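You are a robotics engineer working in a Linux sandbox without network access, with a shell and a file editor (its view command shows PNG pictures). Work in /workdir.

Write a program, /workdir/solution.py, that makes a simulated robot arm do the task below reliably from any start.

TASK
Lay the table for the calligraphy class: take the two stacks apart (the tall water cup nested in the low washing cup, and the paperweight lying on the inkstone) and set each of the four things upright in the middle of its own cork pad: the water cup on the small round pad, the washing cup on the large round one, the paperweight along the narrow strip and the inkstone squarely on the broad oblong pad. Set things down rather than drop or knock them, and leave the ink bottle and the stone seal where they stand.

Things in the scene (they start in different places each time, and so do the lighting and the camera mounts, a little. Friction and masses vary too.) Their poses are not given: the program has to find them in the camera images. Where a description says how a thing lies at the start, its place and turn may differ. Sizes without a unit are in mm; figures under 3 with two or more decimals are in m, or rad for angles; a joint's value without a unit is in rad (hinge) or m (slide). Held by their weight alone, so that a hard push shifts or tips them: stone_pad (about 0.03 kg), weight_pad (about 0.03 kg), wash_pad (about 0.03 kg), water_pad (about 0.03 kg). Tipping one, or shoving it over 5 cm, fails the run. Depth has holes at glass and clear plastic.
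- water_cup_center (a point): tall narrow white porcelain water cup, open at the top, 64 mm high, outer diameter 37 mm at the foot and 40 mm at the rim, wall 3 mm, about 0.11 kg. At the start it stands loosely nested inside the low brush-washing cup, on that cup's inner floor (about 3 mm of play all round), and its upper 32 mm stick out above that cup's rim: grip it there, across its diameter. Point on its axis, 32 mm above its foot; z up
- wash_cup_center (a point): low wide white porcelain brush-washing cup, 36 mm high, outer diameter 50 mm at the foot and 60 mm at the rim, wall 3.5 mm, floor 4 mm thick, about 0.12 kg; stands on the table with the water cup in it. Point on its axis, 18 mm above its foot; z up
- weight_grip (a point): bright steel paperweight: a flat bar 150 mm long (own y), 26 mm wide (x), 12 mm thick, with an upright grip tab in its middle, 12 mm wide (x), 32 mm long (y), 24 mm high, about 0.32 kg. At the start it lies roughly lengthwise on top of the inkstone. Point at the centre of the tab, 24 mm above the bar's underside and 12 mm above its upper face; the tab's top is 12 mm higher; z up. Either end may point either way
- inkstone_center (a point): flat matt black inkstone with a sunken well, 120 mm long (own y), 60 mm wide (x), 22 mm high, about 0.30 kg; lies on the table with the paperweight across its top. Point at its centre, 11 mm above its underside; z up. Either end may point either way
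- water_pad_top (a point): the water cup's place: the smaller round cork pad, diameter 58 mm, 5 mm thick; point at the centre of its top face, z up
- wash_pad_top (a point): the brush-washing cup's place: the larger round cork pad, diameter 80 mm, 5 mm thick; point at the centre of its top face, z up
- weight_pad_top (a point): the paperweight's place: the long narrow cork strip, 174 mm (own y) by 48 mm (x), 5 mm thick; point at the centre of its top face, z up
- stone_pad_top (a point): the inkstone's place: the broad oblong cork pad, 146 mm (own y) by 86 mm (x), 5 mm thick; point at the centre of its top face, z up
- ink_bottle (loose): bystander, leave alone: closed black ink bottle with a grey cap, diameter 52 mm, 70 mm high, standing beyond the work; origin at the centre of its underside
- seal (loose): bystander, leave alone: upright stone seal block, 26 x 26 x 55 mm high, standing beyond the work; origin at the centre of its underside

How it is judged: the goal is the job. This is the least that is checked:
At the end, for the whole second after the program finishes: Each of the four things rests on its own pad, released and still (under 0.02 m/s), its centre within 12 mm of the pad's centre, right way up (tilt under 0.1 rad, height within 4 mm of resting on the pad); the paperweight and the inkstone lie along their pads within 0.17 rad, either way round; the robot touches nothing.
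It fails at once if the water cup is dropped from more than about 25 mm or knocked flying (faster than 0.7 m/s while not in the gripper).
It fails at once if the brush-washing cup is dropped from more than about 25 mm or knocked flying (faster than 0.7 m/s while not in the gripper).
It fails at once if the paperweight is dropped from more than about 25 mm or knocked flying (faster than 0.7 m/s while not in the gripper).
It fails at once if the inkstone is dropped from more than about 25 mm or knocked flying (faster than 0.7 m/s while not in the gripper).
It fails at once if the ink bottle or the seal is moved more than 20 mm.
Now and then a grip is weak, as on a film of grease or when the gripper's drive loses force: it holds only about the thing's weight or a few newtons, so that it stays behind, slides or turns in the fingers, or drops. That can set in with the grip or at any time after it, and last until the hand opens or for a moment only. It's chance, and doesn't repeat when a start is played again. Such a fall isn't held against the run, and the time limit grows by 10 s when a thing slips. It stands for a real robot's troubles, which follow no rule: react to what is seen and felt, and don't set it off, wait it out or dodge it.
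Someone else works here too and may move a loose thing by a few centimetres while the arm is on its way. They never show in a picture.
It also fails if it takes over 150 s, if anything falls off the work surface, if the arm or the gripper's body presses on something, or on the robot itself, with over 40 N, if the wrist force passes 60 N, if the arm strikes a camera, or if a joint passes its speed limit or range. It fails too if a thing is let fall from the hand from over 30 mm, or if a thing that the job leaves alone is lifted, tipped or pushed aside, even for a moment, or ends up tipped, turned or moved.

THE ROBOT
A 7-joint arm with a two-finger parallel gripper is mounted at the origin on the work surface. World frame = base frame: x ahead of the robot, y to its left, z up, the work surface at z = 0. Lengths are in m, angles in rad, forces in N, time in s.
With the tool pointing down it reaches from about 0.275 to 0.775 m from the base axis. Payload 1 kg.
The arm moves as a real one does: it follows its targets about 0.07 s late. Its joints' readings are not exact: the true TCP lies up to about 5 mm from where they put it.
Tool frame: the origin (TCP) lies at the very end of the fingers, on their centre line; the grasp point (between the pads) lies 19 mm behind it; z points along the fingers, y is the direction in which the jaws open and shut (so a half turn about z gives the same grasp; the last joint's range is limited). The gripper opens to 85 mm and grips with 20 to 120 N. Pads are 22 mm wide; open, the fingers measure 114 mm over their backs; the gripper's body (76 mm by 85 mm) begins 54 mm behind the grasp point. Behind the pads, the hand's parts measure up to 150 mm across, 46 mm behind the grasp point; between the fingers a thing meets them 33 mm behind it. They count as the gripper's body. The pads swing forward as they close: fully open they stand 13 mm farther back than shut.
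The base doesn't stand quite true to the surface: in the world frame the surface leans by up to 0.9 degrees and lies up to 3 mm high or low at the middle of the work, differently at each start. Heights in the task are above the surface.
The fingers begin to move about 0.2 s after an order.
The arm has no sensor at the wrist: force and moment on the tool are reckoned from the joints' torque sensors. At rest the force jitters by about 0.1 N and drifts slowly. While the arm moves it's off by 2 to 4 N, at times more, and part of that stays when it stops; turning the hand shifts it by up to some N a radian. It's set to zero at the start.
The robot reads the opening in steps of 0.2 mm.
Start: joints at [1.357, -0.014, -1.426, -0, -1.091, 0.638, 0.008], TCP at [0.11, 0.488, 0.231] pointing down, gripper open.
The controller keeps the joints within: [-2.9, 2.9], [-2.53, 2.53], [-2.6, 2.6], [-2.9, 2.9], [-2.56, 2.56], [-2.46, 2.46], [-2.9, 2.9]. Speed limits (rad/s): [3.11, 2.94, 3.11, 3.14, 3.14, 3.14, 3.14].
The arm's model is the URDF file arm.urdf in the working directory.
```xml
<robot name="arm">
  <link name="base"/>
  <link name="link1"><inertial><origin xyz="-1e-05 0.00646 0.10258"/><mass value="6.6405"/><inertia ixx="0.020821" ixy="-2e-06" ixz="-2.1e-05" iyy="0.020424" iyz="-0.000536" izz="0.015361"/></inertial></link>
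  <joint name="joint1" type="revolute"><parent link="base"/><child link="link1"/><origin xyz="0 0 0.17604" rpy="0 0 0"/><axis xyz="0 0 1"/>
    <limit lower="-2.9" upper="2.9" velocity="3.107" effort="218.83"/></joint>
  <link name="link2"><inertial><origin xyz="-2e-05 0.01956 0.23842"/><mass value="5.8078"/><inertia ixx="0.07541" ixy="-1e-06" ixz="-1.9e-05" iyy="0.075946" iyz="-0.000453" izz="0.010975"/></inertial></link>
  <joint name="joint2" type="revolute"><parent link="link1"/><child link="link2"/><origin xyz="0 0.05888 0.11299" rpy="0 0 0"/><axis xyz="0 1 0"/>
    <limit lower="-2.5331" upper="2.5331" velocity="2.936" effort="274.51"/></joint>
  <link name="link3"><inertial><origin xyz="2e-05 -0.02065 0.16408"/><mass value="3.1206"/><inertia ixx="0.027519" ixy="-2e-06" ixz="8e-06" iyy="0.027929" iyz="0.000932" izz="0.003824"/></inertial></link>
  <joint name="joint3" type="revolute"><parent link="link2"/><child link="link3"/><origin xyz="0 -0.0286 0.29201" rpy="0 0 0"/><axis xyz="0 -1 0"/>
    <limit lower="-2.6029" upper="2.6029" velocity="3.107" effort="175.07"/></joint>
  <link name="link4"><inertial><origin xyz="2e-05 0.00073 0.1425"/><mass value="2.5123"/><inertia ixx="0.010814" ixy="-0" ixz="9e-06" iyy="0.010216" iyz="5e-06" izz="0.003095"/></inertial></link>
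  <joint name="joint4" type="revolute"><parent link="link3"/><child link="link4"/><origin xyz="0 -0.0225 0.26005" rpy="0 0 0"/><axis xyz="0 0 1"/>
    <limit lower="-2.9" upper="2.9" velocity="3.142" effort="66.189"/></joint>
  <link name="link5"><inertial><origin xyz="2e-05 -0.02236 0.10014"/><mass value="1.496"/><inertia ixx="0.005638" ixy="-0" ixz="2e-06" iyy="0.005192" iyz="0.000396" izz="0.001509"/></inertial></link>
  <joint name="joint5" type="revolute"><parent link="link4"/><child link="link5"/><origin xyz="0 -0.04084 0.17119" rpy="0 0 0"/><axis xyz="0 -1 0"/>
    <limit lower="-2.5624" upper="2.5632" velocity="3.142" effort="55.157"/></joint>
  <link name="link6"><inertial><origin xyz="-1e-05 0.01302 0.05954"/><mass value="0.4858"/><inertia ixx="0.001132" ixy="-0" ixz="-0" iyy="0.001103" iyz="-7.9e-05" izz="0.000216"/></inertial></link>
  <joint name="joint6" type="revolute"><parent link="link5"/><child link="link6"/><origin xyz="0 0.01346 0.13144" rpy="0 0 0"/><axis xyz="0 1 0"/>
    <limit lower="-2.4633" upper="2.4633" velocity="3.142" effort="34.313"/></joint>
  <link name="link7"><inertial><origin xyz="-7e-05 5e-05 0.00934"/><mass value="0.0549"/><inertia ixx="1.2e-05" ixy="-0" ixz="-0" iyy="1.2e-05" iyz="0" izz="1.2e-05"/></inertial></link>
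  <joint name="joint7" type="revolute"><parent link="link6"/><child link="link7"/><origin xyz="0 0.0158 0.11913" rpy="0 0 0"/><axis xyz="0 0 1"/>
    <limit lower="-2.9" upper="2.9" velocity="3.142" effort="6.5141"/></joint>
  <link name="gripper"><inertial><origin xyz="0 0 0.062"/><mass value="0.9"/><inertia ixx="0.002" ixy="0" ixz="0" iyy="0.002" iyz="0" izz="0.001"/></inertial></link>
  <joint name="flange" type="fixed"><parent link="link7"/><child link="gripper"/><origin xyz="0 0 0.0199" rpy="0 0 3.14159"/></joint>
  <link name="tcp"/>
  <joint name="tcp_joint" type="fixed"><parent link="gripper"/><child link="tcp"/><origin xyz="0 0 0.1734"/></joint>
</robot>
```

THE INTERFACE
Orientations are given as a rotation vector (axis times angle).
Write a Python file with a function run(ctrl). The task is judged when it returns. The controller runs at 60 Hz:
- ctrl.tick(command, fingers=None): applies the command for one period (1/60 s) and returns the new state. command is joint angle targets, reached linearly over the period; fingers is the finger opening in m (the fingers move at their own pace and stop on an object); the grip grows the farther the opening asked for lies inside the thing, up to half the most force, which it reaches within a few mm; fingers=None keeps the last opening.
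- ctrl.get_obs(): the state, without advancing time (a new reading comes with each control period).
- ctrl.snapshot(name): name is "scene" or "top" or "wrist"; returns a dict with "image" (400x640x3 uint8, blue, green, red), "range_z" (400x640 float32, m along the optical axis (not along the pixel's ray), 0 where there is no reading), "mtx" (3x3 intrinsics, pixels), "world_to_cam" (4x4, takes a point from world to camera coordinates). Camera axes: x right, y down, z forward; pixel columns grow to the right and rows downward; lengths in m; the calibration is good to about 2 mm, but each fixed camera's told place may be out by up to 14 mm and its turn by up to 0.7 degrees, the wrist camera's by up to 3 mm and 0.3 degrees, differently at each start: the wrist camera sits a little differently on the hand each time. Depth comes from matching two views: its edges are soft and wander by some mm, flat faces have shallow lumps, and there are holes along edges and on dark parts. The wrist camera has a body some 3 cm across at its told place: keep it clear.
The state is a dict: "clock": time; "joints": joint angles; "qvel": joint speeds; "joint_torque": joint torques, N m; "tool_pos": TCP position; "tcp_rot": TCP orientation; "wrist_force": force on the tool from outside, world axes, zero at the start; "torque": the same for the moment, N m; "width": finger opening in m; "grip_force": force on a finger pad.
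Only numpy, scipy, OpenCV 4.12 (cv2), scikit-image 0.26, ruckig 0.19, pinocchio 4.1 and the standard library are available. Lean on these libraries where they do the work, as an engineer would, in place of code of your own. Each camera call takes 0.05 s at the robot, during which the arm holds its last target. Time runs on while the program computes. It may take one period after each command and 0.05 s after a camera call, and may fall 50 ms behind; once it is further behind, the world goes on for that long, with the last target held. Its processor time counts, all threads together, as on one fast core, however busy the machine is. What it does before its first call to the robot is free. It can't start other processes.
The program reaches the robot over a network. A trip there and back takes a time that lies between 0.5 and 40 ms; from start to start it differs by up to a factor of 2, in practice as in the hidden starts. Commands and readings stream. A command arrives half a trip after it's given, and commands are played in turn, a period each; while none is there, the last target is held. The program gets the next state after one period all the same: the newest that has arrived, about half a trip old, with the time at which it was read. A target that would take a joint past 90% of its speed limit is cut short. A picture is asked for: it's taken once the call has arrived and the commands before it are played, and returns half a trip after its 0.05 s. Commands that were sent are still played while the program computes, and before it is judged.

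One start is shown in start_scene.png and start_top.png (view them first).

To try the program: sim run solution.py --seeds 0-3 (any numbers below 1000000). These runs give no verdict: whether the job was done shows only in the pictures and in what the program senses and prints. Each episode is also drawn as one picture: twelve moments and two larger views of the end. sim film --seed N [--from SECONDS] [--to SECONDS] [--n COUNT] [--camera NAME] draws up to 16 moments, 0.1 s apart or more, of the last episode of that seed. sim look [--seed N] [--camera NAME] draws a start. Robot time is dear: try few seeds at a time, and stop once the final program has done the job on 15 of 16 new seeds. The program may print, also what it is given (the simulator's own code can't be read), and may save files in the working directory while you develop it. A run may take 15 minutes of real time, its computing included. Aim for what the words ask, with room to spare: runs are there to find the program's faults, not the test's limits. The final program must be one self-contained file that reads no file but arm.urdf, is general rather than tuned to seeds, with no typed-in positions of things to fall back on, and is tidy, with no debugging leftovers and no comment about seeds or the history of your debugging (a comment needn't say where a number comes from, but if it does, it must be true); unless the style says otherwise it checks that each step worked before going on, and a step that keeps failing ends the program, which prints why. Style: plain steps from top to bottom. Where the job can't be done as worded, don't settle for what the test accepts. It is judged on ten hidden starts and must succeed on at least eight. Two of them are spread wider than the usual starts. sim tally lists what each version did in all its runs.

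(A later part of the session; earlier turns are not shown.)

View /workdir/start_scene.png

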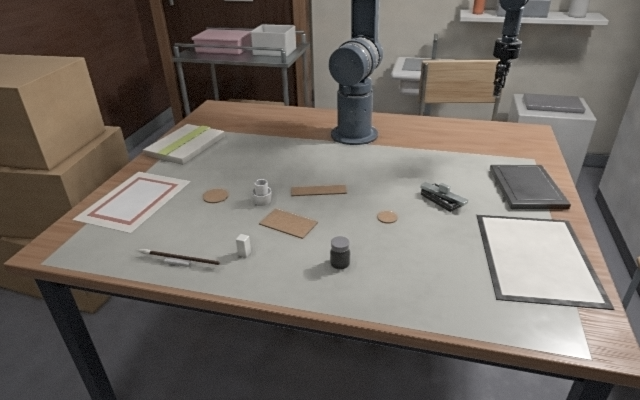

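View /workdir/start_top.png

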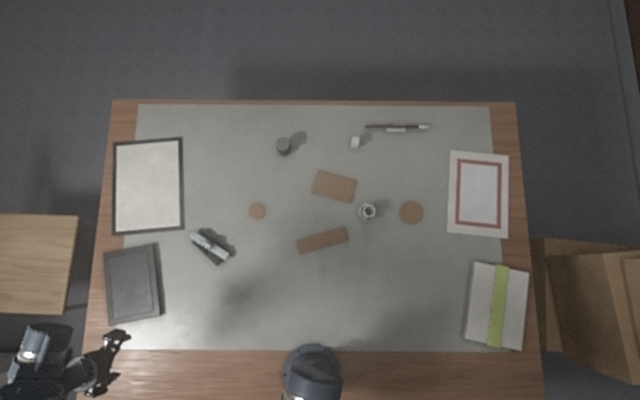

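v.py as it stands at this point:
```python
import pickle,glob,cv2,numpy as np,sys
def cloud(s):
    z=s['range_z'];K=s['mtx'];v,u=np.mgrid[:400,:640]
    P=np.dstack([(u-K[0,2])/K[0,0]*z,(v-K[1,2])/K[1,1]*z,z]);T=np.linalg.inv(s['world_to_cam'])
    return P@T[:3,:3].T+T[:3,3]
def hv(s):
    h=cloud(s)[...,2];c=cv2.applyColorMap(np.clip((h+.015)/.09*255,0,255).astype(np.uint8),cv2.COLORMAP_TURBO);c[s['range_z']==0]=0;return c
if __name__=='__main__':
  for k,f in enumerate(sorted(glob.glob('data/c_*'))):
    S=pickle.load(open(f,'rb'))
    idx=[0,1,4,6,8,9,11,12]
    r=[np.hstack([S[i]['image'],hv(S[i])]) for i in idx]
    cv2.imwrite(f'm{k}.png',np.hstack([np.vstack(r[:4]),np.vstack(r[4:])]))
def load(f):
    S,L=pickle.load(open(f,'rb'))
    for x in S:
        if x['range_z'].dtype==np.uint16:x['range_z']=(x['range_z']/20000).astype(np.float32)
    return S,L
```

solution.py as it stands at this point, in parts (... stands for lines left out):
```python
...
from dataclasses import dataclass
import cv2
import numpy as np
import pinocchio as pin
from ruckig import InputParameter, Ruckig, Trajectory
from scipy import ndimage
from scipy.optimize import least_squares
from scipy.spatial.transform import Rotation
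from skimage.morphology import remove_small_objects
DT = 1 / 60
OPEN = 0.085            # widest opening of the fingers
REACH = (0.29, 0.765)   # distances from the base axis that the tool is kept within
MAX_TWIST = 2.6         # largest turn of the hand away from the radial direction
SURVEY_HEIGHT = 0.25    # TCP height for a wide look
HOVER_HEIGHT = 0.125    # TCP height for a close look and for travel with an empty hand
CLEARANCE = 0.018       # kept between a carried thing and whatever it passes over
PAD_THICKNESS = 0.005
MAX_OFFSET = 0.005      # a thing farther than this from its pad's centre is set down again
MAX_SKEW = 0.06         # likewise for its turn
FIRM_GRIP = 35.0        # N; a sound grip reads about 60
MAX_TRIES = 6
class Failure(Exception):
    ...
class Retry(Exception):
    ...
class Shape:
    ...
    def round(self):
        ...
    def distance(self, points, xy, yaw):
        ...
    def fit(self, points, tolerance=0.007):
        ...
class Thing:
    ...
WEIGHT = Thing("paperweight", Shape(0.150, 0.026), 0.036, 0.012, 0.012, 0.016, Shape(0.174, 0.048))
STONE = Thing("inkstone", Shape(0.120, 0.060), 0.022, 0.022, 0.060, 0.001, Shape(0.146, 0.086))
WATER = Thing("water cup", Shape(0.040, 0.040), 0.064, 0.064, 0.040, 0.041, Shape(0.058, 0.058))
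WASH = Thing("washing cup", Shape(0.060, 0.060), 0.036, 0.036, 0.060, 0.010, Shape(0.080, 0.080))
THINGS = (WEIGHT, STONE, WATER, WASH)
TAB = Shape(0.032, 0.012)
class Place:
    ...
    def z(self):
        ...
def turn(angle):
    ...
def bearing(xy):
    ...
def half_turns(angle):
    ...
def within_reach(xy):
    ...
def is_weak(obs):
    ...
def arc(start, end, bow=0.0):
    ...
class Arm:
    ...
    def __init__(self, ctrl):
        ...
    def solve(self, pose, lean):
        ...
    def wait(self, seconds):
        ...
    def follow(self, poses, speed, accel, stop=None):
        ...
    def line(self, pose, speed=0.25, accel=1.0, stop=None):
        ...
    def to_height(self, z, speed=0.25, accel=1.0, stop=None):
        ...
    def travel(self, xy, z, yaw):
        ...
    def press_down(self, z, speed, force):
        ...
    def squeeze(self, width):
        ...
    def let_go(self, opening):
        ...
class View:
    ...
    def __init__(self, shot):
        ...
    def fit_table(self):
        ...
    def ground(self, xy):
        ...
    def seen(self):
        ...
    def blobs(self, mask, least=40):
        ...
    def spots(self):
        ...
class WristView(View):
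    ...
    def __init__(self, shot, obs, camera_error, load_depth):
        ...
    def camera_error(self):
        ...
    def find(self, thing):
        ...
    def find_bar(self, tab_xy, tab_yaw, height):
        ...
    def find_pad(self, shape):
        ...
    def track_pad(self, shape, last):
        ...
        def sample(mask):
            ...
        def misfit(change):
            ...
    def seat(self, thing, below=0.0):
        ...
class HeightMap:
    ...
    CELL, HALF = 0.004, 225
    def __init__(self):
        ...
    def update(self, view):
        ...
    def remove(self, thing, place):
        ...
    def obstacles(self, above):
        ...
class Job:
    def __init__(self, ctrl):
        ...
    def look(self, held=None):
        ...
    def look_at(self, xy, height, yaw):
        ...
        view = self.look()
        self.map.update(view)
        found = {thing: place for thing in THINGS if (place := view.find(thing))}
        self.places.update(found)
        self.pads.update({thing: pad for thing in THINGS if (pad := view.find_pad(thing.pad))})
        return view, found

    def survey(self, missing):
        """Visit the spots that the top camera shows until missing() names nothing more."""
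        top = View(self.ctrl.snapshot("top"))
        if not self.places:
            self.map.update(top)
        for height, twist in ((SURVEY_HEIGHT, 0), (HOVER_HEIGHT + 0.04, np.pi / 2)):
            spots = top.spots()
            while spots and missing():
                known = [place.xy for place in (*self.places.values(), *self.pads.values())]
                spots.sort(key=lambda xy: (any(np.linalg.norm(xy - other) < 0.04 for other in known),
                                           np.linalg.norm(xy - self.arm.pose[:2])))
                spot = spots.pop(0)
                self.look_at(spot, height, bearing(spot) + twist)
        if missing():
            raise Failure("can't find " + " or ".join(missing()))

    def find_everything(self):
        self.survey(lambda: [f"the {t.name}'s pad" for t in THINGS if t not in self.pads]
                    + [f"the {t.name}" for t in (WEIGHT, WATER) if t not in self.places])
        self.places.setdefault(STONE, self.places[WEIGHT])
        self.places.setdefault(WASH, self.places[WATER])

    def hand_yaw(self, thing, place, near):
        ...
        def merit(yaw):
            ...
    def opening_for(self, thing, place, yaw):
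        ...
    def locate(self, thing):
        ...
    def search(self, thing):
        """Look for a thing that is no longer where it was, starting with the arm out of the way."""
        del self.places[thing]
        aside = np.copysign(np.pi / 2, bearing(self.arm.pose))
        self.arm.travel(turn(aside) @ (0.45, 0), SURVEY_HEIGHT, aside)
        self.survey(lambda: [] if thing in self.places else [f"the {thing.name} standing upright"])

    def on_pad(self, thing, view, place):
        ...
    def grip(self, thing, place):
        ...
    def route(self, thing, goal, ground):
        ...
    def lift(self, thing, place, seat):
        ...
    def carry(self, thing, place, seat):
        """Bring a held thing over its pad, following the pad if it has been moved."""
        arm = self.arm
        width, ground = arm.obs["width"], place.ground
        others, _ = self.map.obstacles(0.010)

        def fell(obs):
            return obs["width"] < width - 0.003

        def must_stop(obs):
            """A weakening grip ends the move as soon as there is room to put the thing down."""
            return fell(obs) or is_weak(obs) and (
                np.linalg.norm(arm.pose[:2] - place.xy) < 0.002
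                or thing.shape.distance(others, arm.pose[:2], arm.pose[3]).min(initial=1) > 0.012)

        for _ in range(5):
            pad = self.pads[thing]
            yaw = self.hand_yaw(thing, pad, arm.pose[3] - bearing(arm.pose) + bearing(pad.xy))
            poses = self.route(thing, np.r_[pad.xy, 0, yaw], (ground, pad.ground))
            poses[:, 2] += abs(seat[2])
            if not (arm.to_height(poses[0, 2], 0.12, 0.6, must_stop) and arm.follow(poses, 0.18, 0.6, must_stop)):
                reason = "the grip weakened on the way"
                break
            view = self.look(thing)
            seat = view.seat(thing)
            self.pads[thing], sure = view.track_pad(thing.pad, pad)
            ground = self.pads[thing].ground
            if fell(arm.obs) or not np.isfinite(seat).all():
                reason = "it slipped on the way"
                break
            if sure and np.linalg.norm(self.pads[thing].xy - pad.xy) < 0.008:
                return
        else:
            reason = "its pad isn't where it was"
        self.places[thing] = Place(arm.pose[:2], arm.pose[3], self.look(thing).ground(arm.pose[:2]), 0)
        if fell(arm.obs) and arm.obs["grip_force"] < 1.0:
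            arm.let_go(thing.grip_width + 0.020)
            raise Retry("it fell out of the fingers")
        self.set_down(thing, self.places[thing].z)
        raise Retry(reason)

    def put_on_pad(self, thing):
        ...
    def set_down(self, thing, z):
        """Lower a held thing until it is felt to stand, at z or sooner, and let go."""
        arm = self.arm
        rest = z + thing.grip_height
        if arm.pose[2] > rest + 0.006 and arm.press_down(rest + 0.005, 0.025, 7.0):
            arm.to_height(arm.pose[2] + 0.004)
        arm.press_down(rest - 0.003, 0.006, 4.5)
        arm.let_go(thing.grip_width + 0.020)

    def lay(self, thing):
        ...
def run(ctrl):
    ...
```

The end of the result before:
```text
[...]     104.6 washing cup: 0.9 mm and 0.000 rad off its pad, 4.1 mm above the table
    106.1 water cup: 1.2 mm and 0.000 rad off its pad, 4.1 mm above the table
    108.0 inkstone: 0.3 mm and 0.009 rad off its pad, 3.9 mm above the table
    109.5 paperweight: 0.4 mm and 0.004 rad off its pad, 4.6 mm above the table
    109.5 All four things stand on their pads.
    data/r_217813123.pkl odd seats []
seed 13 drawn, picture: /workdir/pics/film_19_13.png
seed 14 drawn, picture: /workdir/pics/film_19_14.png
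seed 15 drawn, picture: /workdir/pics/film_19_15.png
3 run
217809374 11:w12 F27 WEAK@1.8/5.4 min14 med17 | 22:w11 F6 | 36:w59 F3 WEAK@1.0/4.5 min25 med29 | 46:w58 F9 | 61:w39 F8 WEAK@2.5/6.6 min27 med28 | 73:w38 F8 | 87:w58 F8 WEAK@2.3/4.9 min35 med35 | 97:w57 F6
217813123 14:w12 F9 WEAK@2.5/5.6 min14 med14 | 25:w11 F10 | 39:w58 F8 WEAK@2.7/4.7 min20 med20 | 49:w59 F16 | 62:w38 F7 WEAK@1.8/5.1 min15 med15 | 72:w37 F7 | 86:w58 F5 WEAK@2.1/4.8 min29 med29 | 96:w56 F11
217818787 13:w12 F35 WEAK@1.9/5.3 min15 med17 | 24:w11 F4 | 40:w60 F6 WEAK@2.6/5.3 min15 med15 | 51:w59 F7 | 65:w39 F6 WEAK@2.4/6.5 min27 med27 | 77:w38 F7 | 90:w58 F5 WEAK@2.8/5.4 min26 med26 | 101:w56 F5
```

```bash
cd /workdir; python3 - <<'E'
s=open('solution.py').read()
def rep(a,b):
    global s
    assert s.count(a)==1,a
    s=s.replace(a,b)
rep('''        def must_stop(obs):''','''        def at_start():
            return np.linalg.norm(arm.pose[:2] - place.xy) < 0.002

        def must_stop(obs):''')
rep('''            return fell(obs) or is_weak(obs) and (
                np.linalg.norm(arm.pose[:2] - place.xy) < 0.002
                or thing.shape.distance(others, arm.pose[:2], arm.pose[3]).min(initial=1) > 0.012)
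''','''            room = at_start() or thing.shape.distance(others, arm.pose[:2], arm.pose[3]).min(initial=1) > 0.012
            return fell(obs) or (is_weak(obs) and room)
''')
rep('''        self.places[thing] = Place(arm.pose[:2], arm.pose[3], self.look(thing).ground(arm.pose[:2]), 0)
''','''        if not at_start():
            self.places[thing] = Place(arm.pose[:2], arm.pose[3], self.look(thing).ground(arm.pose[:2]), 0)
''')
rep("rest + 0.005, 0.025, 7.0","rest + 0.005, 0.02, 7.0")
rep('''        top = View(self.ctrl.snapshot("top"))
        if not self.places:
            self.map.update(top)
        for height, twist in ((SURVEY_HEIGHT, 0), (HOVER_HEIGHT + 0.04, np.pi / 2)):
            spots = top.spots()
            while spots and missing():
''','''        for height, twist in ((SURVEY_HEIGHT, 0), (HOVER_HEIGHT + 0.04, np.pi / 2)):
            spots = top.spots()
            while spots and missing():
''')
rep('''        if missing():
            raise Failure("can't find " + " or ".join(missing()))
''','''            if not missing():
                return
        raise Failure("can't find " + " or ".join(missing()))
''')
rep("def survey(self, missing):","def survey(self, top, missing):")
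rep('"""Visit the spots that the top camera shows until missing() names nothing more."""','"""Visit the spots in a top view, unexplained ones first, until missing() names nothing more."""')
rep('''        self.survey(lambda: [f"the {t.name}'s pad" for t in THINGS if t not in self.pads]
''','''        """Find the pads and the upper thing of each stack; the lower one is beneath it."""
        top = View(self.ctrl.snapshot("top"))
        self.map.update(top)
        self.survey(top, lambda: [f"the {t.name}'s pad" for t in THINGS if t not in self.pads]
''')
rep('''        self.survey(lambda: [] if''','''        top = View(self.ctrl.snapshot("top"))
        self.survey(top, lambda: [] if''')
open('solution.py','w').write(s)
E
python3 - <<'E'
from v import *
import solution as s
for f in sorted(glob.glob('data/r_*')):
    S,L=load(f);a=[];b=[]
    for x in S:
        if x['name']!='wrist':continue
        V=s.WristView(x,x['obs'],np.zeros(3),0);I=cv2.blur(x['image'].astype(np.float32),(3,3));c=(I[...,2]-I[...,0])/(I.sum(2)+1e-3)
        a.append(c[V.seen&(abs(V.height)<.001)&(abs(V.points[...,1])<.45)&(V.points[...,0]>.3)][::20]);b.append(c[V.seen&(abs(V.height-.005)<.001)&(c>.06)][::5])
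    print(np.percentile(np.concatenate(a),[1,50,99]).round(3),np.percentile(np.concatenate(b),[1,10,50,99]).round(3))
for i in range(1,9):
    I=cv2.imread(f'pics/look_{i}.png').astype(np.float32)[130:300,210:440];c=(I[...,2]-I[...,0])/I.sum(2);print(np.median(c).round(3),np.median(c[c>.08]).round(3))
E
cat solution.py; awk 'length>120' solution.py
```

```text
[0.012 0.02  0.024] [0.096 0.124 0.139 0.164]
[0.013 0.018 0.023] [0.093 0.112 0.134 0.156]
[0.014 0.022 0.036] [0.1   0.124 0.141 0.169]
0.017 0.135
0.013 0.125
0.015 0.128
0.017 0.129
0.011 0.123
0.014 0.109
0.013 0.118
0.016 0.121
"""Lay the calligraphy table: unstack four things and set each on its own cork pad.

The top camera only says where to look. Everything is measured with the wrist camera: a thing
just before it is gripped, its pad just before it is set down, and both again afterwards.
"""
from dataclasses import dataclass

import cv2
import numpy as np
import pinocchio as pin
from ruckig import InputParameter, Ruckig, Trajectory
from scipy import ndimage
from scipy.optimize import least_squares
from scipy.spatial.transform import Rotation
from skimage.morphology import remove_small_objects

DT = 1 / 60
OPEN = 0.085            # widest opening of the fingers
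REACH = (0.29, 0.765)   # distances from the base axis that the tool is kept within
MAX_TWIST = 2.6         # largest turn of the hand away from the radial direction
SURVEY_HEIGHT = 0.25    # TCP height for a wide look
HOVER_HEIGHT = 0.125    # TCP height for a close look and for travel with an empty hand
CLEARANCE = 0.018       # kept between a carried thing and whatever it passes over
PAD_THICKNESS = 0.005
MAX_OFFSET = 0.005      # a thing farther than this from its pad's centre is set down again
MAX_SKEW = 0.06         # likewise for its turn
FIRM_GRIP = 35.0        # N; a sound grip reads about 60
MAX_TRIES = 6


class Failure(Exception):
    """The job can't go on."""


class Retry(Exception):
    """A step went wrong in a way that another try can mend."""


@dataclass(frozen=True)
class Shape:
    """Outline seen from above: a disc if length and width are equal, else a rectangle."""
    length: float
    width: float

    @property
    def round(self):
        return self.length == self.width

    def distance(self, points, xy, yaw):
        """Signed distance of points from the outline, negative inside."""
        local = (points - xy) @ turn(yaw)
        if self.round:
            return np.linalg.norm(local, axis=-1) - self.width / 2
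        excess = np.abs(local) - (self.length / 2, self.width / 2)
        return np.linalg.norm(np.maximum(excess, 0), axis=-1) + np.minimum(excess.max(axis=-1), 0)

    def fit(self, points, tolerance=0.007):
        """Centre and yaw of the points' bounding box if it has this shape's size, else None."""
        if len(points) < 20:
            return None
        centre, (a, b), degrees = cv2.minAreaRect((points[:, :2] * 1000).astype(np.float32))
        size = np.array([max(a, b), min(a, b)]) / 1000
        if np.abs(size - (self.length, self.width)).max() > tolerance:
            return None
        return np.array(centre) / 1000, np.radians(degrees if a >= b else degrees + 90)


@dataclass(frozen=True)
class Thing:
    name: str
    shape: Shape
    height: float       # of its highest part
    edge_height: float  # of the upper edge of its outline
    grip_width: float
    grip_height: float  # of the TCP above its underside while it is held
    pad: Shape


WEIGHT = Thing("paperweight", Shape(0.150, 0.026), 0.036, 0.012, 0.012, 0.016, Shape(0.174, 0.048))
STONE = Thing("inkstone", Shape(0.120, 0.060), 0.022, 0.022, 0.060, 0.001, Shape(0.146, 0.086))
WATER = Thing("water cup", Shape(0.040, 0.040), 0.064, 0.064, 0.040, 0.041, Shape(0.058, 0.058))
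WASH = Thing("washing cup", Shape(0.060, 0.060), 0.036, 0.036, 0.060, 0.010, Shape(0.080, 0.080))
THINGS = (WEIGHT, STONE, WATER, WASH)
TAB = Shape(0.032, 0.012)


@dataclass
class Place:
    """Where a thing's underside or a pad's top face is."""
    xy: np.ndarray
    yaw: float
    ground: float  # world z of the table there
    level: float   # height above the table

    @property
    def z(self):
        return self.ground + self.level


def turn(angle):
    return np.array([[np.cos(angle), -np.sin(angle)], [np.sin(angle), np.cos(angle)]])


def bearing(xy):
    return np.arctan2(xy[1], xy[0])


def half_turns(angle):
    """The angle brought into -pi/2..pi/2 by half turns."""
    return (angle + np.pi / 2) % np.pi - np.pi / 2


def within_reach(xy):
    radius = np.linalg.norm(xy)
    return xy * np.clip(radius, *REACH) / radius


def is_weak(obs):
    return obs["grip_force"] < FIRM_GRIP


def arc(start, end, bow=0.0):
    """Poses (x, y, z, yaw) from start to end around the base, bowed outward by bow."""
    s = np.linspace(0, 1, 80)
    radius = np.interp(s, (0, 1), (np.hypot(*start[:2]), np.hypot(*end[:2]))) + bow * np.sin(np.pi * s)
    angle = np.interp(s, (0, 1), (bearing(start), bearing(end)))
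    poses = np.linspace(start, end, len(s))
    poses[:, 0], poses[:, 1] = radius * np.cos(angle), radius * np.sin(angle)
    return poses


# ---------------------------------------------------------------- motion

class Arm:
    """Moves the tool, pointing at the table, along paths of poses (x, y, z, yaw)."""

    def __init__(self, ctrl):
        self.ctrl = ctrl
        self.model = pin.buildModelFromUrdf("arm.urdf")
        self.data = self.model.createData()
        self.tcp = self.model.getFrameId("tcp")
        self.obs = ctrl.get_obs()
        self.q = np.array(self.obs["joints"])
        self.posture = self.q.copy()
        rotation = Rotation.from_rotvec(self.obs["tcp_rot"]).as_matrix()
        self.pose = np.r_[self.obs["tool_pos"], bearing(rotation[:, 0])]
        self.lean = np.zeros(3)        # of the tool, as a rotation vector
        self.table_lean = np.zeros(3)  # the tool takes this on during its next move
        self.opening = OPEN

    def solve(self, pose, lean):
        """Joint angles for a pose near the present one, drawn towards the starting posture."""
        goal = pin.exp3(lean) @ pin.rpy.rpyToMatrix(np.pi, 0, pose[3])
        q = self.q.copy()
        pull = 0.1 * (self.posture - q) * (0, 1, 1, 1, 1, 1, 0)
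        for _ in range(3):
            jacobian = pin.computeFrameJacobian(self.model, self.data, q, self.tcp, pin.LOCAL_WORLD_ALIGNED)
            now = pin.updateFramePlacement(self.model, self.data, self.tcp)
            error = np.r_[pose[:3] - now.translation, pin.log3(goal @ now.rotation.T)]
            q += pull + np.linalg.lstsq(jacobian, error - jacobian @ pull, rcond=None)[0]
            pull = np.zeros(7)
        return q

    def wait(self, seconds):
        """Hold still; returns the mean force on the tool over the last few periods."""
        forces = []
        for _ in range(round(seconds / DT)):
            self.obs = self.ctrl.tick(self.q, self.opening)
            forces.append(self.obs["wrist_force"])
        return np.mean(forces[-4:], axis=0)

    def follow(self, poses, speed, accel, stop=None):
        """Run along a path. Returns False if stop(obs) ended the move early."""
        steps = np.diff(poses, axis=0) * (1, 1, 1, 0.25)
        along = np.r_[0, np.cumsum(np.linalg.norm(steps, axis=1) + 1e-9)]
        tilt = self.table_lean - self.lean
        length = max(along[-1], 0.25 * np.linalg.norm(tilt), 1e-4)
        limits, profile = InputParameter(1), Trajectory(1)
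        limits.target_position = [length]
        limits.max_velocity, limits.max_acceleration, limits.max_jerk = [speed], [accel], [8 * accel]
        Ruckig(1).calculate(limits, profile)
        first_lean = self.lean
        for t in np.arange(DT, profile.duration + DT, DT):
            share = profile.at_time(min(t, profile.duration))[0][0] / length
            self.pose = np.array([np.interp(share * along[-1], along, column) for column in poses.T])
            self.lean = first_lean + share * tilt
            self.q = self.solve(self.pose, self.lean)
            self.obs = self.ctrl.tick(self.q, self.opening)
            if stop and stop(self.obs):
                return False
        return True

    def line(self, pose, speed=0.25, accel=1.0, stop=None):
        return self.follow(np.array([self.pose, pose]), speed, accel, stop)

    def to_height(self, z, speed=0.25, accel=1.0, stop=None):
        return self.line(np.r_[self.pose[:2], z, self.pose[3]], speed, accel, stop)

    def travel(self, xy, z, yaw):
        """Move the empty hand, open, above everything on the table."""
        if self.pose[2] < HOVER_HEIGHT - 0.02:
            self.to_height(HOVER_HEIGHT)
        self.opening = OPEN
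        self.follow(arc(self.pose, np.r_[within_reach(xy), z, yaw]), 0.5, 1.5)

    def press_down(self, z, speed, force):
        """Descend to z unless something pushes back with this force. Returns True if it did."""
        rest = self.wait(0.1)[2]
        touched = not self.to_height(z, speed, 0.5, lambda obs: obs["wrist_force"][2] - rest > force)
        if touched:
            self.to_height(self.obs["tool_pos"][2], 0.1, 3.0)
        return touched

    def squeeze(self, width):
        """Close on a thing. The pads swing forward as they bite, so the hand eases upward meanwhile."""
        top = self.pose[2] + 0.0035
        fast = np.arange(self.opening, width + 0.002, -0.08 * DT)
        slow = np.arange(width + 0.002, width - 0.010, -0.015 * DT)
        for opening in np.r_[fast, slow]:
            self.opening = opening
            self.pose[2] = min(self.pose[2] + 0.005 * DT, top)
            self.q = self.solve(self.pose, self.lean)
            self.wait(DT)

    def let_go(self, opening):
        """Open the fingers gently, and withdraw upward once they are open."""
        for step in np.linspace(self.opening, opening, 20):
            self.opening = step
            self.wait(DT)
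        self.wait(0.3)
        if self.obs["width"] < opening - 0.005:
            self.wait(1.0)
        if self.obs["width"] < opening - 0.005:
            raise Failure("the fingers don't open")
        self.to_height(max(self.pose[2], HOVER_HEIGHT))


# ---------------------------------------------------------------- seeing

class View:
    """One picture as world points, with their heights above the table."""

    def __init__(self, shot):
        depth, k = shot["range_z"], shot["mtx"]
        rows, cols = np.indices(depth.shape)
        rays = np.dstack([(cols - k[0, 2]) / k[0, 0], (rows - k[1, 2]) / k[1, 1], np.ones(depth.shape)])
        to_world = np.linalg.inv(shot["world_to_cam"])
        self.points = (rays * depth[..., None]) @ to_world[:3, :3].T + to_world[:3, 3]
        self.valid = depth > 0
        nearest = cv2.erode(np.where(self.valid, depth, np.inf).astype(np.float32), np.ones((3, 3), np.uint8))
        self.smeared = depth - nearest > 0.012 * depth  # on the soft flank of an edge
        self.hidden = np.ones(depth.shape, bool)
        self.hidden[2:-2, 2:-2] = False
        blue, green, red = cv2.split(cv2.blur(shot["image"].astype(np.float32), (3, 3)))
        self.brown = (red - blue > 0.1 * (red + green + blue)) & (red > green) & (red > 20)
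        self.plane = self.fit_table()
        self.height = self.points[..., 2] - self.ground(self.points[..., :2])

    def fit_table(self):
        points = self.points[::5, ::5][(self.valid & ~self.brown)[::5, ::5]]
        points = points[np.abs(points[:, 2]) < 0.04]
        if len(points) < 200:
            raise Failure("the camera doesn't see the table")
        design = np.c_[points[:, :2], np.ones(len(points))]
        plane = np.array([0, 0, np.median(points[:, 2])])
        for band in (0.012, 0.006, 0.004, 0.002, 0.002):
            near = np.abs(design @ plane - points[:, 2]) < band
            plane = np.linalg.lstsq(design[near], points[near, 2], rcond=None)[0]
        return plane

    def ground(self, xy):
        return xy @ self.plane[:2] + self.plane[2]

    @property
    def seen(self):
        return self.valid & ~self.hidden

    def blobs(self, mask, least=40):
        """World points and heights of each patch of the mask that lies wholly in view."""
        mask = mask & self.valid
        joined = cv2.dilate(mask.astype(np.uint8), np.ones((3, 3), np.uint8))
        count, labels, stats, _ = cv2.connectedComponentsWithStats(joined)
        cut = set(np.unique(labels[self.hidden]))
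        for label in range(1, count):
            if label not in cut and stats[label, cv2.CC_STAT_AREA] >= least:
                inside = (labels == label) & mask & ~self.smeared
                if inside.sum() >= least / 2:
                    yield self.points[inside], self.height[inside]

    def spots(self):
        """Centres of the small patches in reach that are cork-coloured or stand out of the table."""
        spots = []
        for mask in (self.brown & (np.abs(self.height) < 0.015), self.height > 0.016):
            for points, _ in self.blobs(mask):
                centre = np.median(points[:, :2], axis=0)
                small = np.ptp(points[:, :2], axis=0).max() < 0.25
                if small and np.linalg.norm(centre - within_reach(centre)) < 0.04:
                    spots.append(centre)
        return spots


class WristView(View):
    """A picture from the wrist camera, with the hand and its load masked out."""

    def __init__(self, shot, obs, camera_error, load_depth):
        rotation = Rotation.from_rotvec(obs["tcp_rot"]).as_matrix()
        shift = np.eye(4)
        shift[:3, 3] = rotation @ camera_error
        super().__init__({**shot, "world_to_cam": shot["world_to_cam"] @ shift})
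        self.in_tool = (self.points - obs["tool_pos"]) @ rotation
        hand = self.valid & (self.in_tool[..., 2] < load_depth + 0.004)
        self.hidden |= cv2.dilate(hand.astype(np.uint8), np.ones((11, 11), np.uint8)) > 0

    def camera_error(self):
        """How far the open fingers seem to be from where they are, in the tool frame."""
        points = self.in_tool[self.valid]
        tips = points[(np.abs(points[:, 2] + 0.028) < 0.007) & (np.abs(np.abs(points[:, 1]) - 0.046) < 0.012)]
        front = np.percentile(tips[:, 0], 85)
        tips = tips[tips[:, 0] > front - 0.004]
        inner = np.percentile(tips[tips[:, 1] > 0, 1], 5) + np.percentile(tips[tips[:, 1] < 0, 1], 95)
        return np.clip([front - 0.011, inner / 2, 0], -0.004, 0.004)

    def find(self, thing):
        """The place of a fairly upright thing that lies wholly in view with nothing on it, or None."""
        for support in (0, STONE.height) if thing is WEIGHT else (0,):
            for points, heights in self.blobs(self.height > support + thing.height - 0.007):
                top = np.percentile(heights, 95)
                summit = points[heights > top - 0.009]
                fit = (TAB if thing is WEIGHT else thing.shape).fit(summit)
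                if fit is None or not -0.005 < top - thing.height - support < 0.018:
                    continue
                level = np.percentile(heights[heights > top - 0.009], 70) - thing.height
                if thing is WEIGHT:
                    fit = self.find_bar(*fit, level + thing.edge_height)
                elif thing.shape.round and np.mean(thing.shape.distance(summit[:, :2], *fit) < -0.008) > 0.1:
                    continue  # not hollow
< truncated lines 348-405 >
...     change = least_squares(misfit, start, loss="soft_l1", f_scale=0.002, x_scale=(1, 1, 10), max_nfev=25).x
        xy = last.xy + change[:2]
        sure = len(inside) > 30 and np.sum(misfit(change) > 0.004) < 0.1 * len(inside)
        return Place(xy, last.yaw + change[2], self.ground(xy), PAD_THICKNESS), sure

    def seat(self, thing, below=0.0):
        """How far a thing's front edge is from where a proper grip would have it, in the tool frame.

        With below, the hand is still that much above its gripping height.
        """
        proper = (thing.shape.length / 2, 0, thing.grip_height - thing.edge_height + below)
        x, y, z = (self.in_tool[self.valid & ~self.smeared] - proper).T
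        near = (x > -0.015) & (x < 0.012) & (z > -0.016) & (z < 0.020)
        strip = near & (np.abs(y) < 0.005)
        if strip.sum() < 20:
            return np.full(3, np.inf)
        top = near & (np.abs(z - np.percentile(z[strip], 5)) < 0.004)
        front = np.percentile(x[top & strip], 98)
        edge = top & (np.abs(x - front) < 0.005) & (np.abs(y) < thing.shape.width / 2 + 0.012)
        return np.array([front, np.percentile(y[edge], (2, 98)).mean(), np.median(z[top & strip])])


class HeightMap:
    """The height of whatever stands on the table, as last seen, on a grid."""
    CELL, HALF = 0.004, 225

    def __init__(self):
        self.grid = np.zeros((2 * self.HALF, 2 * self.HALF))
        self.xy = (np.indices(self.grid.shape).transpose(1, 2, 0) - self.HALF) * self.CELL

    def update(self, view):
        use = view.seen & ~view.smeared & (np.abs(view.height) < 0.1)
        cells = np.round(view.points[use][:, :2] / self.CELL).astype(int) + self.HALF
        cells = tuple(np.clip(cells, 0, 2 * self.HALF - 1).T)
        self.grid[cells] = 0
        np.maximum.at(self.grid, cells, view.height[use])

    def remove(self, thing, place):
        """Cut a lifted thing down to the height of what lies closely around it."""
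        distance = thing.shape.distance(self.xy, place.xy, place.yaw)
        around = np.percentile(self.grid[(distance >= 0.007) & (distance < 0.012)], 90)
        under = distance < 0.007
        self.grid[under] = np.minimum(self.grid[under], max(around, place.level))

    def obstacles(self, above):
        tall = remove_small_objects(self.grid > above, max_size=5, connectivity=2)
        return self.xy[tall], self.grid[tall]


# ---------------------------------------------------------------- the job

class Job:
    def __init__(self, ctrl):
        self.ctrl = ctrl
        self.arm = Arm(ctrl)
        self.map = HeightMap()
        self.places, self.pads = {}, {}
        self.camera_error = np.zeros(3)
        self.camera_error = self.look().camera_error()

    def look(self, held=None):
        """Take a wrist picture once the arm has settled."""
        self.arm.wait(0.25)
        shot = self.ctrl.snapshot("wrist")
        view = WristView(shot, self.arm.obs, self.camera_error, held.grip_height if held else 0)
        self.arm.table_lean = np.array([view.plane[1], -view.plane[0], 0])
        return view

    def look_at(self, xy, height, yaw):
        """Look down on a point with the hand empty, and note all that is recognised."""
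        self.arm.travel(xy - turn(yaw) @ (0.02, 0), height, yaw)
        view = self.look()
        self.map.update(view)
        found = {thing: place for thing in THINGS if (place := view.find(thing))}
        self.places.update(found)
        self.pads.update({thing: pad for thing in THINGS if (pad := view.find_pad(thing.pad))})
        return view, found

    def survey(self, top, missing):
        """Visit the spots in a top view, unexplained ones first, until missing() names nothing more."""
        for height, twist in ((SURVEY_HEIGHT, 0), (HOVER_HEIGHT + 0.04, np.pi / 2)):
            spots = top.spots()
            while spots and missing():
                known = [place.xy for place in (*self.places.values(), *self.pads.values())]
                spots.sort(key=lambda xy: (any(np.linalg.norm(xy - other) < 0.04 for other in known),
                                           np.linalg.norm(xy - self.arm.pose[:2])))
                spot = spots.pop(0)
                self.look_at(spot, height, bearing(spot) + twist)
            if not missing():
                return
        raise Failure("can't find " + " or ".join(missing()))

    def find_everything(self):
        """Find the pads and the upper thing of each stack; the lower one is beneath it."""
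        top = View(self.ctrl.snapshot("top"))
        self.map.update(top)
        self.survey(top, lambda: [f"the {t.name}'s pad" for t in THINGS if t not in self.pads]
                    + [f"the {t.name}" for t in (WEIGHT, WATER) if t not in self.places])
        self.places.setdefault(STONE, self.places[WEIGHT])
        self.places.setdefault(WASH, self.places[WATER])

    def hand_yaw(self, thing, place, near):
        """A yaw close to near that fits the thing and leaves the fingers room beside it."""
        radial = bearing(place.xy)
        if not thing.shape.round:
            yaws = radial + half_turns(place.yaw - radial) + np.pi * np.array([-1, 0, 1])
            return min(yaws[np.abs(yaws - radial) < MAX_TWIST], key=lambda yaw: abs(yaw - near))
        xy, _ = self.map.obstacles(place.level + thing.grip_height)
        xy = xy[np.abs(thing.shape.distance(xy, place.xy, 0) - 0.06) < 0.05]
        fingers = Shape(0.036, 0.130)

        def merit(yaw):
            return fingers.distance(xy, place.xy, yaw).min(initial=0.02) - 0.002 * abs(yaw - near)

        return max(radial + np.radians(np.arange(-90, 91, 10)), key=merit)

    def opening_for(self, thing, place, yaw):
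        """An opening with room to spare, or a narrower one if something lies close beside the thing."""
        xy, _ = self.map.obstacles(place.level + thing.grip_height + 0.002)
        xy = xy[thing.shape.distance(xy, place.xy, place.yaw) > 0.006]
        for opening in thing.grip_width + np.array([0.022, 0.016, 0.010]):
            if Shape(0.024, opening + 0.028).distance(xy, place.xy, yaw).min(initial=1) > 0.002:
                break
        return opening

    def locate(self, thing):
        """Bring the hand over a thing, turned to grip it, and measure it from there."""
        for _ in range(4):
            last = self.places[thing]
            yaw = self.hand_yaw(thing, last, bearing(last.xy))
            view, found = self.look_at(last.xy, HOVER_HEIGHT, yaw)
            if thing in found:
                place = found[thing]
                turned = 0 if thing.shape.round else abs(half_turns(place.yaw - yaw))
                if np.linalg.norm(place.xy - last.xy) < 0.02 and turned < 0.4:
                    return view, place
            elif thing not in self.look_at(last.xy, SURVEY_HEIGHT, bearing(last.xy))[1]:
                self.search(thing)
        raise Failure(f"can't get a steady measurement of the {thing.name}")

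    def search(self, thing):
        """Look for a thing that is no longer where it was, starting with the arm out of the way."""
        del self.places[thing]
        aside = np.copysign(np.pi / 2, bearing(self.arm.pose))
        self.arm.travel(turn(aside) @ (0.45, 0), SURVEY_HEIGHT, aside)
        top = View(self.ctrl.snapshot("top"))
        self.survey(top, lambda: [] if thing in self.places else [f"the {thing.name} standing upright"])

    def on_pad(self, thing, view, place):
        pad = self.pads[thing]
        if np.linalg.norm(place.xy - pad.xy) > 0.06:
            return False
        pad, sure = view.track_pad(thing.pad, pad)
        if not sure:
            return False
        self.pads[thing] = pad
        offset = np.linalg.norm(place.xy - pad.xy)
        skew = 0 if thing.shape.round else abs(half_turns(place.yaw - pad.yaw))
        print(f"{thing.name}: {offset * 1000:.1f} mm and {skew:.3f} rad off its pad, "
              f"{place.level * 1000:.1f} mm above the table")
        return offset < MAX_OFFSET and skew < MAX_SKEW and abs(place.level - PAD_THICKNESS) < 0.0035

    def grip(self, thing, place):
        """Close the fingers on a thing; returns its seat between them."""
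        arm = self.arm
        yaw = self.hand_yaw(thing, place, arm.pose[3])
        arm.opening = self.opening_for(thing, place, yaw)
        over = np.r_[place.xy, place.ground + 0.095, yaw]
        entry = np.r_[place.xy, place.z + thing.height + 0.008, yaw]
        arm.follow(np.array([arm.pose, over, entry]), 0.2, 0.8)
        seat = self.look().seat(thing, below=entry[2] - place.z - thing.grip_height)
        if np.abs(seat[:2]).max() > 0.006:
            raise Retry("it is no longer under the fingers")
        if arm.press_down(place.z + thing.grip_height, 0.03, 7.0):
            raise Retry("the fingers met something on the way down")
        arm.squeeze(thing.grip_width)
        seat = self.look().seat(thing)
        if abs(arm.obs["width"] - thing.grip_width) > 0.007 or np.abs(seat[:2]).max() > 0.007:
            self.set_down(thing, place.z)
            raise Retry("the fingers didn't close on it properly")
        if is_weak(arm.obs):
            self.set_down(thing, place.z)
            raise Retry("the grip is weak")
        return seat

    def route(self, thing, goal, ground):
        """A path to goal that goes round other things where it can and is no higher than it must be."""
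        xy, heights = self.map.obstacles(0.010)
        fingers = Shape(0.036, thing.grip_width + 0.06)
        routes = []
        for bow in (0, -0.04, 0.04, -0.08, 0.08, -0.13, 0.13):
            poses = arc(self.arm.pose, goal, bow)
            radii = np.hypot(*poses[:, :2].T)
            if bow and not (REACH[0] < radii.min() and radii.max() < REACH[1]):
                continue
            along = np.r_[0, np.cumsum(np.linalg.norm(np.diff(poses[:, :2], axis=0), axis=1))]
            near = np.linalg.norm(xy[:, None] - poses[::8, :2], axis=2).min(axis=1) < 0.16
            points, tops = xy[near], heights[near]
            floor = np.array([max(
                tops[thing.shape.distance(points, pose[:2], pose[3]) < 0.012].max(initial=PAD_THICKNESS),
                tops[fingers.distance(points, pose[:2], pose[3]) < 0.008].max(initial=0) - thing.grip_height)
                for pose in poses])
            ramps = (floor - np.maximum(np.abs(along[:, None] - along) - 0.008, 0)).max(axis=1)
            poses[:, 2] = (np.linspace(*ground, len(poses)) + CLEARANCE + thing.grip_height
                           + ndimage.gaussian_filter1d(ramps, 1.5, mode="nearest"))
            routes.append((along[-1] + 150 * np.trapezoid(floor - PAD_THICKNESS, along), poses))
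        return min(routes, key=lambda route: route[0])[1]

    def lift(self, thing, place, seat):
        """Raise a gripped thing a little and see that it came along."""
        self.arm.to_height(self.arm.pose[2] + 0.008, 0.06, 0.5)
        if np.abs(self.look(thing).seat(thing) - seat).max() > 0.003 or is_weak(self.arm.obs):
            self.set_down(thing, place.z)
            raise Retry("it slipped as it was lifted")
        self.map.remove(thing, place)

    def carry(self, thing, place, seat):
        """Bring a held thing over its pad, following the pad if it has been moved."""
        arm = self.arm
        width, ground = arm.obs["width"], place.ground
        others, _ = self.map.obstacles(0.010)

        def fell(obs):
            return obs["width"] < width - 0.003

        def at_start():
            return np.linalg.norm(arm.pose[:2] - place.xy) < 0.002

        def must_stop(obs):
            """A weakening grip ends the move as soon as there is room to put the thing down."""
            room = at_start() or thing.shape.distance(others, arm.pose[:2], arm.pose[3]).min(initial=1) > 0.012
            return fell(obs) or (is_weak(obs) and room)

        for _ in range(5):
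            pad = self.pads[thing]
            yaw = self.hand_yaw(thing, pad, arm.pose[3] - bearing(arm.pose) + bearing(pad.xy))
            poses = self.route(thing, np.r_[pad.xy, 0, yaw], (ground, pad.ground))
            poses[:, 2] += abs(seat[2])
            if not (arm.to_height(poses[0, 2], 0.12, 0.6, must_stop) and arm.follow(poses, 0.18, 0.6, must_stop)):
                reason = "the grip weakened on the way"
                break
            view = self.look(thing)
            seat = view.seat(thing)
            self.pads[thing], sure = view.track_pad(thing.pad, pad)
            ground = self.pads[thing].ground
            if fell(arm.obs) or not np.isfinite(seat).all():
                reason = "it slipped on the way"
                break
            if sure and np.linalg.norm(self.pads[thing].xy - pad.xy) < 0.008:
                return
        else:
            reason = "its pad isn't where it was"
        if not at_start():
            self.places[thing] = Place(arm.pose[:2], arm.pose[3], self.look(thing).ground(arm.pose[:2]), 0)
        if fell(arm.obs) and arm.obs["grip_force"] < 1.0:
            arm.let_go(thing.grip_width + 0.020)
            raise Retry("it fell out of the fingers")
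        self.set_down(thing, self.places[thing].z)
        raise Retry(reason)

    def put_on_pad(self, thing):
        """Centre a held thing over its pad and set it down."""
        arm, pad = self.arm, self.pads[thing]
        yaw = arm.pose[3] + (0 if thing.shape.round else half_turns(pad.yaw - arm.pose[3]))
        arm.line(np.r_[pad.xy, arm.pose[2], yaw], 0.1, 0.5)
        self.places[thing] = pad
        self.set_down(thing, pad.z)

    def set_down(self, thing, z):
        """Lower a held thing until it is felt to stand, at z or sooner, and let go."""
        arm = self.arm
        rest = z + thing.grip_height
        if arm.pose[2] > rest + 0.006 and arm.press_down(rest + 0.005, 0.02, 7.0):
            arm.to_height(arm.pose[2] + 0.004)
        arm.press_down(rest - 0.003, 0.006, 4.5)
        arm.let_go(thing.grip_width + 0.020)

    def lay(self, thing):
        """See to it that a thing stands in the middle of its pad."""
        for tries_left in range(MAX_TRIES, -1, -1):
            view, place = self.locate(thing)
            if self.on_pad(thing, view, place):
                return
            if not tries_left:
                raise Failure(f"the {thing.name} is not on its pad after {MAX_TRIES} tries")
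            try:
                seat = self.grip(thing, place)
                self.lift(thing, place, seat)
                self.carry(thing, place, seat)
                self.put_on_pad(thing)
            except Retry as reason:
                print(f"{thing.name}: {reason}; trying again")


def run(ctrl):
    try:
        job = Job(ctrl)
        job.find_everything()
        for thing in THINGS:
            job.lay(thing)
        for thing in reversed(THINGS[:-1]):  # they may have been moved since
            job.lay(thing)
        print("All four things stand on their pads.")
    except Failure as reason:
        print(f"Stopped: {reason}.")
```

```bash
cd /workdir; sed -i 's/(red - blue > 0.1 \* (red/(red - blue > 0.065 * (red/' solution.py; grep -n "self.brown =" solution.py; sim run solution.py --seeds 100-107
```

```text
255:        self.brown = (red - blue > 0.065 * (red + green + blue)) & (red > green) & (red > 20)
seed 100: ran (77.22 s, 0.75 s of it while the program computed)
  peaks (forces smoothed over 0.04 s; joint_speed as a share of its limit): {'wrist_N': 17.49, 'joint_speed': 0.62}
  printed:
    paperweight: 2.4 mm and 0.005 rad off its pad, 4.7 mm above the table
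    inkstone: 0.7 mm and 0.006 rad off its pad, 4.0 mm above the table
    water cup: 0.6 mm and 0.000 rad off its pad, 4.1 mm above the table
    washing cup: 1.1 mm and 0.000 rad off its pad, 4.1 mm above the table
    water cup: 0.9 mm and 0.000 rad off its pad, 4.1 mm above the table
    inkstone: 0.8 mm and 0.003 rad off its pad, 4.0 mm above the table
    paperweight: 2.0 mm and 0.003 rad off its pad, 4.7 mm above the table
    All four things stand on their pads.
seed 101: ran (79.63 s, 1.15 s of it while the program computed)
  peaks (forces smoothed over 0.04 s; joint_speed as a share of its limit): {'wrist_N': 9.52, 'joint_speed': 0.61}
  printed:
    paperweight: 3.0 mm and 0.008 rad off its pad, 4.9 mm above the table
    inkstone: 1.3 mm and 0.003 rad off its pad, 3.9 mm above the table
    water cup: 0.8 mm and 0.000 rad off its pad, 4.3 mm above the table
    washing cup: the grip is weak; trying again
    washing cup: 0.4 mm and 0.000 rad off its pad, 4.3 mm above the table
    water cup: 0.8 mm and 0.000 rad off its pad, 4.4 mm above the table
    inkstone: 1.5 mm and 0.002 rad off its pad, 3.9 mm above the table
    paperweight: 3.3 mm and 0.012 rad off its pad, 4.9 mm above the table
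    All four things stand on their pads.
seed 102: ran (72.86 s, 0.68 s of it while the program computed)
  peaks (forces smoothed over 0.04 s; joint_speed as a share of its limit): {'wrist_N': 7.61, 'joint_speed': 0.6}; upsets: ['water_pad was moved 26 mm at 8.4 s']
  printed:
    paperweight: 1.1 mm and 0.004 rad off its pad, 4.5 mm above the table
    inkstone: 0.4 mm and 0.011 rad off its pad, 3.9 mm above the table
    water cup: 1.3 mm and 0.000 rad off its pad, 3.9 mm above the table
    washing cup: 1.2 mm and 0.000 rad off its pad, 4.0 mm above the table
    water cup: 1.3 mm and 0.000 rad off its pad, 3.9 mm above the table
    inkstone: 0.9 mm and 0.005 rad off its pad, 3.9 mm above the table
    paperweight: 0.8 mm and 0.000 rad off its pad, 4.6 mm above the table
    All four things stand on their pads.
seed 103: ran (74.1 s, 0.81 s of it while the program computed)
  peaks (forces smoothed over 0.04 s; joint_speed as a share of its limit): {'wrist_N': 7.05, 'joint_speed': 0.62}; upsets: ['water_pad was moved 18 mm at 1.9 s']
  printed:
    paperweight: 2.5 mm and 0.001 rad off its pad, 4.6 mm above the table
    inkstone: 1.1 mm and 0.009 rad off its pad, 4.0 mm above the table
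    water cup: 0.9 mm and 0.000 rad off its pad, 4.1 mm above the table
    washing cup: 0.4 mm and 0.000 rad off its pad, 4.1 mm above the table
    water cup: 1.2 mm and 0.000 rad off its pad, 4.0 mm above the table
    inkstone: 1.1 mm and 0.015 rad off its pad, 4.0 mm above the table
    paperweight: 1.9 mm and 0.003 rad off its pad, 4.6 mm above the table
    All four things stand on their pads.
seed 104: ran (78.67 s, 1.04 s of it while the program computed)
  peaks (forces smoothed over 0.04 s; joint_speed as a share of its limit): {'wrist_N': 15.13, 'joint_speed': 0.61}
  printed:
    paperweight: 1.6 mm and 0.011 rad off its pad, 4.8 mm above the table
    inkstone: the grip is weak; trying again
    inkstone: 0.6 mm and 0.000 rad off its pad, 4.0 mm above the table
    water cup: 0.6 mm and 0.000 rad off its pad, 4.1 mm above the table
    washing cup: 0.5 mm and 0.000 rad off its pad, 4.2 mm above the table
    water cup: 0.4 mm and 0.000 rad off its pad, 4.1 mm above the table
    inkstone: 0.6 mm and 0.002 rad off its pad, 4.0 mm above the table
    paperweight: 1.4 mm and 0.003 rad off its pad, 4.8 mm above the table
    All four things stand on their pads.
seed 105: ran (78.45 s, 0.74 s of it while the program computed)
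  peaks (forces smoothed over 0.04 s; joint_speed as a share of its limit): {'wrist_N': 14.78, 'joint_speed': 0.52}; upsets: ['water_pad was moved 29 mm at 51.4 s']
  printed:
    paperweight: 0.8 mm and 0.006 rad off its pad, 4.8 mm above the table
    inkstone: 0.3 mm and 0.008 rad off its pad, 4.1 mm above the table
    water cup: the grip is weak; trying again
    water cup: 0.4 mm and 0.000 rad off its pad, 4.2 mm above the table
    washing cup: 0.9 mm and 0.000 rad off its pad, 4.2 mm above the table
    water cup: 1.2 mm and 0.000 rad off its pad, 4.2 mm above the table
    inkstone: 0.7 mm and 0.009 rad off its pad, 4.0 mm above the table
    paperweight: 0.7 mm and 0.001 rad off its pad, 4.8 mm above the table
    All four things stand on their pads.
seed 106: ran (68.04 s, 0.68 s of it while the program computed)
  peaks (forces smoothed over 0.04 s; joint_speed as a share of its limit): {'wrist_N': 7.12, 'joint_speed': 0.44}
  printed:
    paperweight: 0.7 mm and 0.017 rad off its pad, 4.8 mm above the table
    inkstone: 0.3 mm and 0.001 rad off its pad, 4.0 mm above the table
    water cup: 0.7 mm and 0.000 rad off its pad, 4.1 mm above the table
    washing cup: 0.6 mm and 0.000 rad off its pad, 4.1 mm above the table
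    water cup: 0.6 mm and 0.000 rad off its pad, 4.0 mm above the table
    inkstone: 0.3 mm and 0.004 rad off its pad, 4.0 mm above the table
    paperweight: 0.6 mm and 0.012 rad off its pad, 4.7 mm above the table
    All four things stand on their pads.
seed 107: ran (78.88 s, 0.59 s of it while the program computed)
  peaks (forces smoothed over 0.04 s; joint_speed as a share of its limit): {'wrist_N': 8.88, 'joint_speed': 0.64}
  printed:
    paperweight: 0.9 mm and 0.003 rad off its pad, 4.6 mm above the table
    inkstone: 0.4 mm and 0.013 rad off its pad, 3.9 mm above the table
    water cup: 0.4 mm and 0.000 rad off its pad, 4.0 mm above the table
    washing cup: 0.9 mm and 0.000 rad off its pad, 4.1 mm above the table
    water cup: 0.1 mm and 0.000 rad off its pad, 3.9 mm above the table
    inkstone: 0.5 mm and 0.002 rad off its pad, 3.9 mm above the table
    paperweight: 1.4 mm and 0.003 rad off its pad, 4.6 mm above the table
    All four things stand on their pads.
seed 100 drawn, picture: /workdir/pics/film_27_100.png
seed 101 drawn, picture: /workdir/pics/film_27_101.png
seed 102 drawn, picture: /workdir/pics/film_27_102.png
seed 103 drawn, picture: /workdir/pics/film_27_103.png
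seed 104 drawn, picture: /workdir/pics/film_27_104.png
seed 105 drawn, picture: /workdir/pics/film_27_105.png
seed 106 drawn, picture: /workdir/pics/film_27_106.png
seed 107 drawn, picture: /workdir/pics/film_27_107.png
8 run
```

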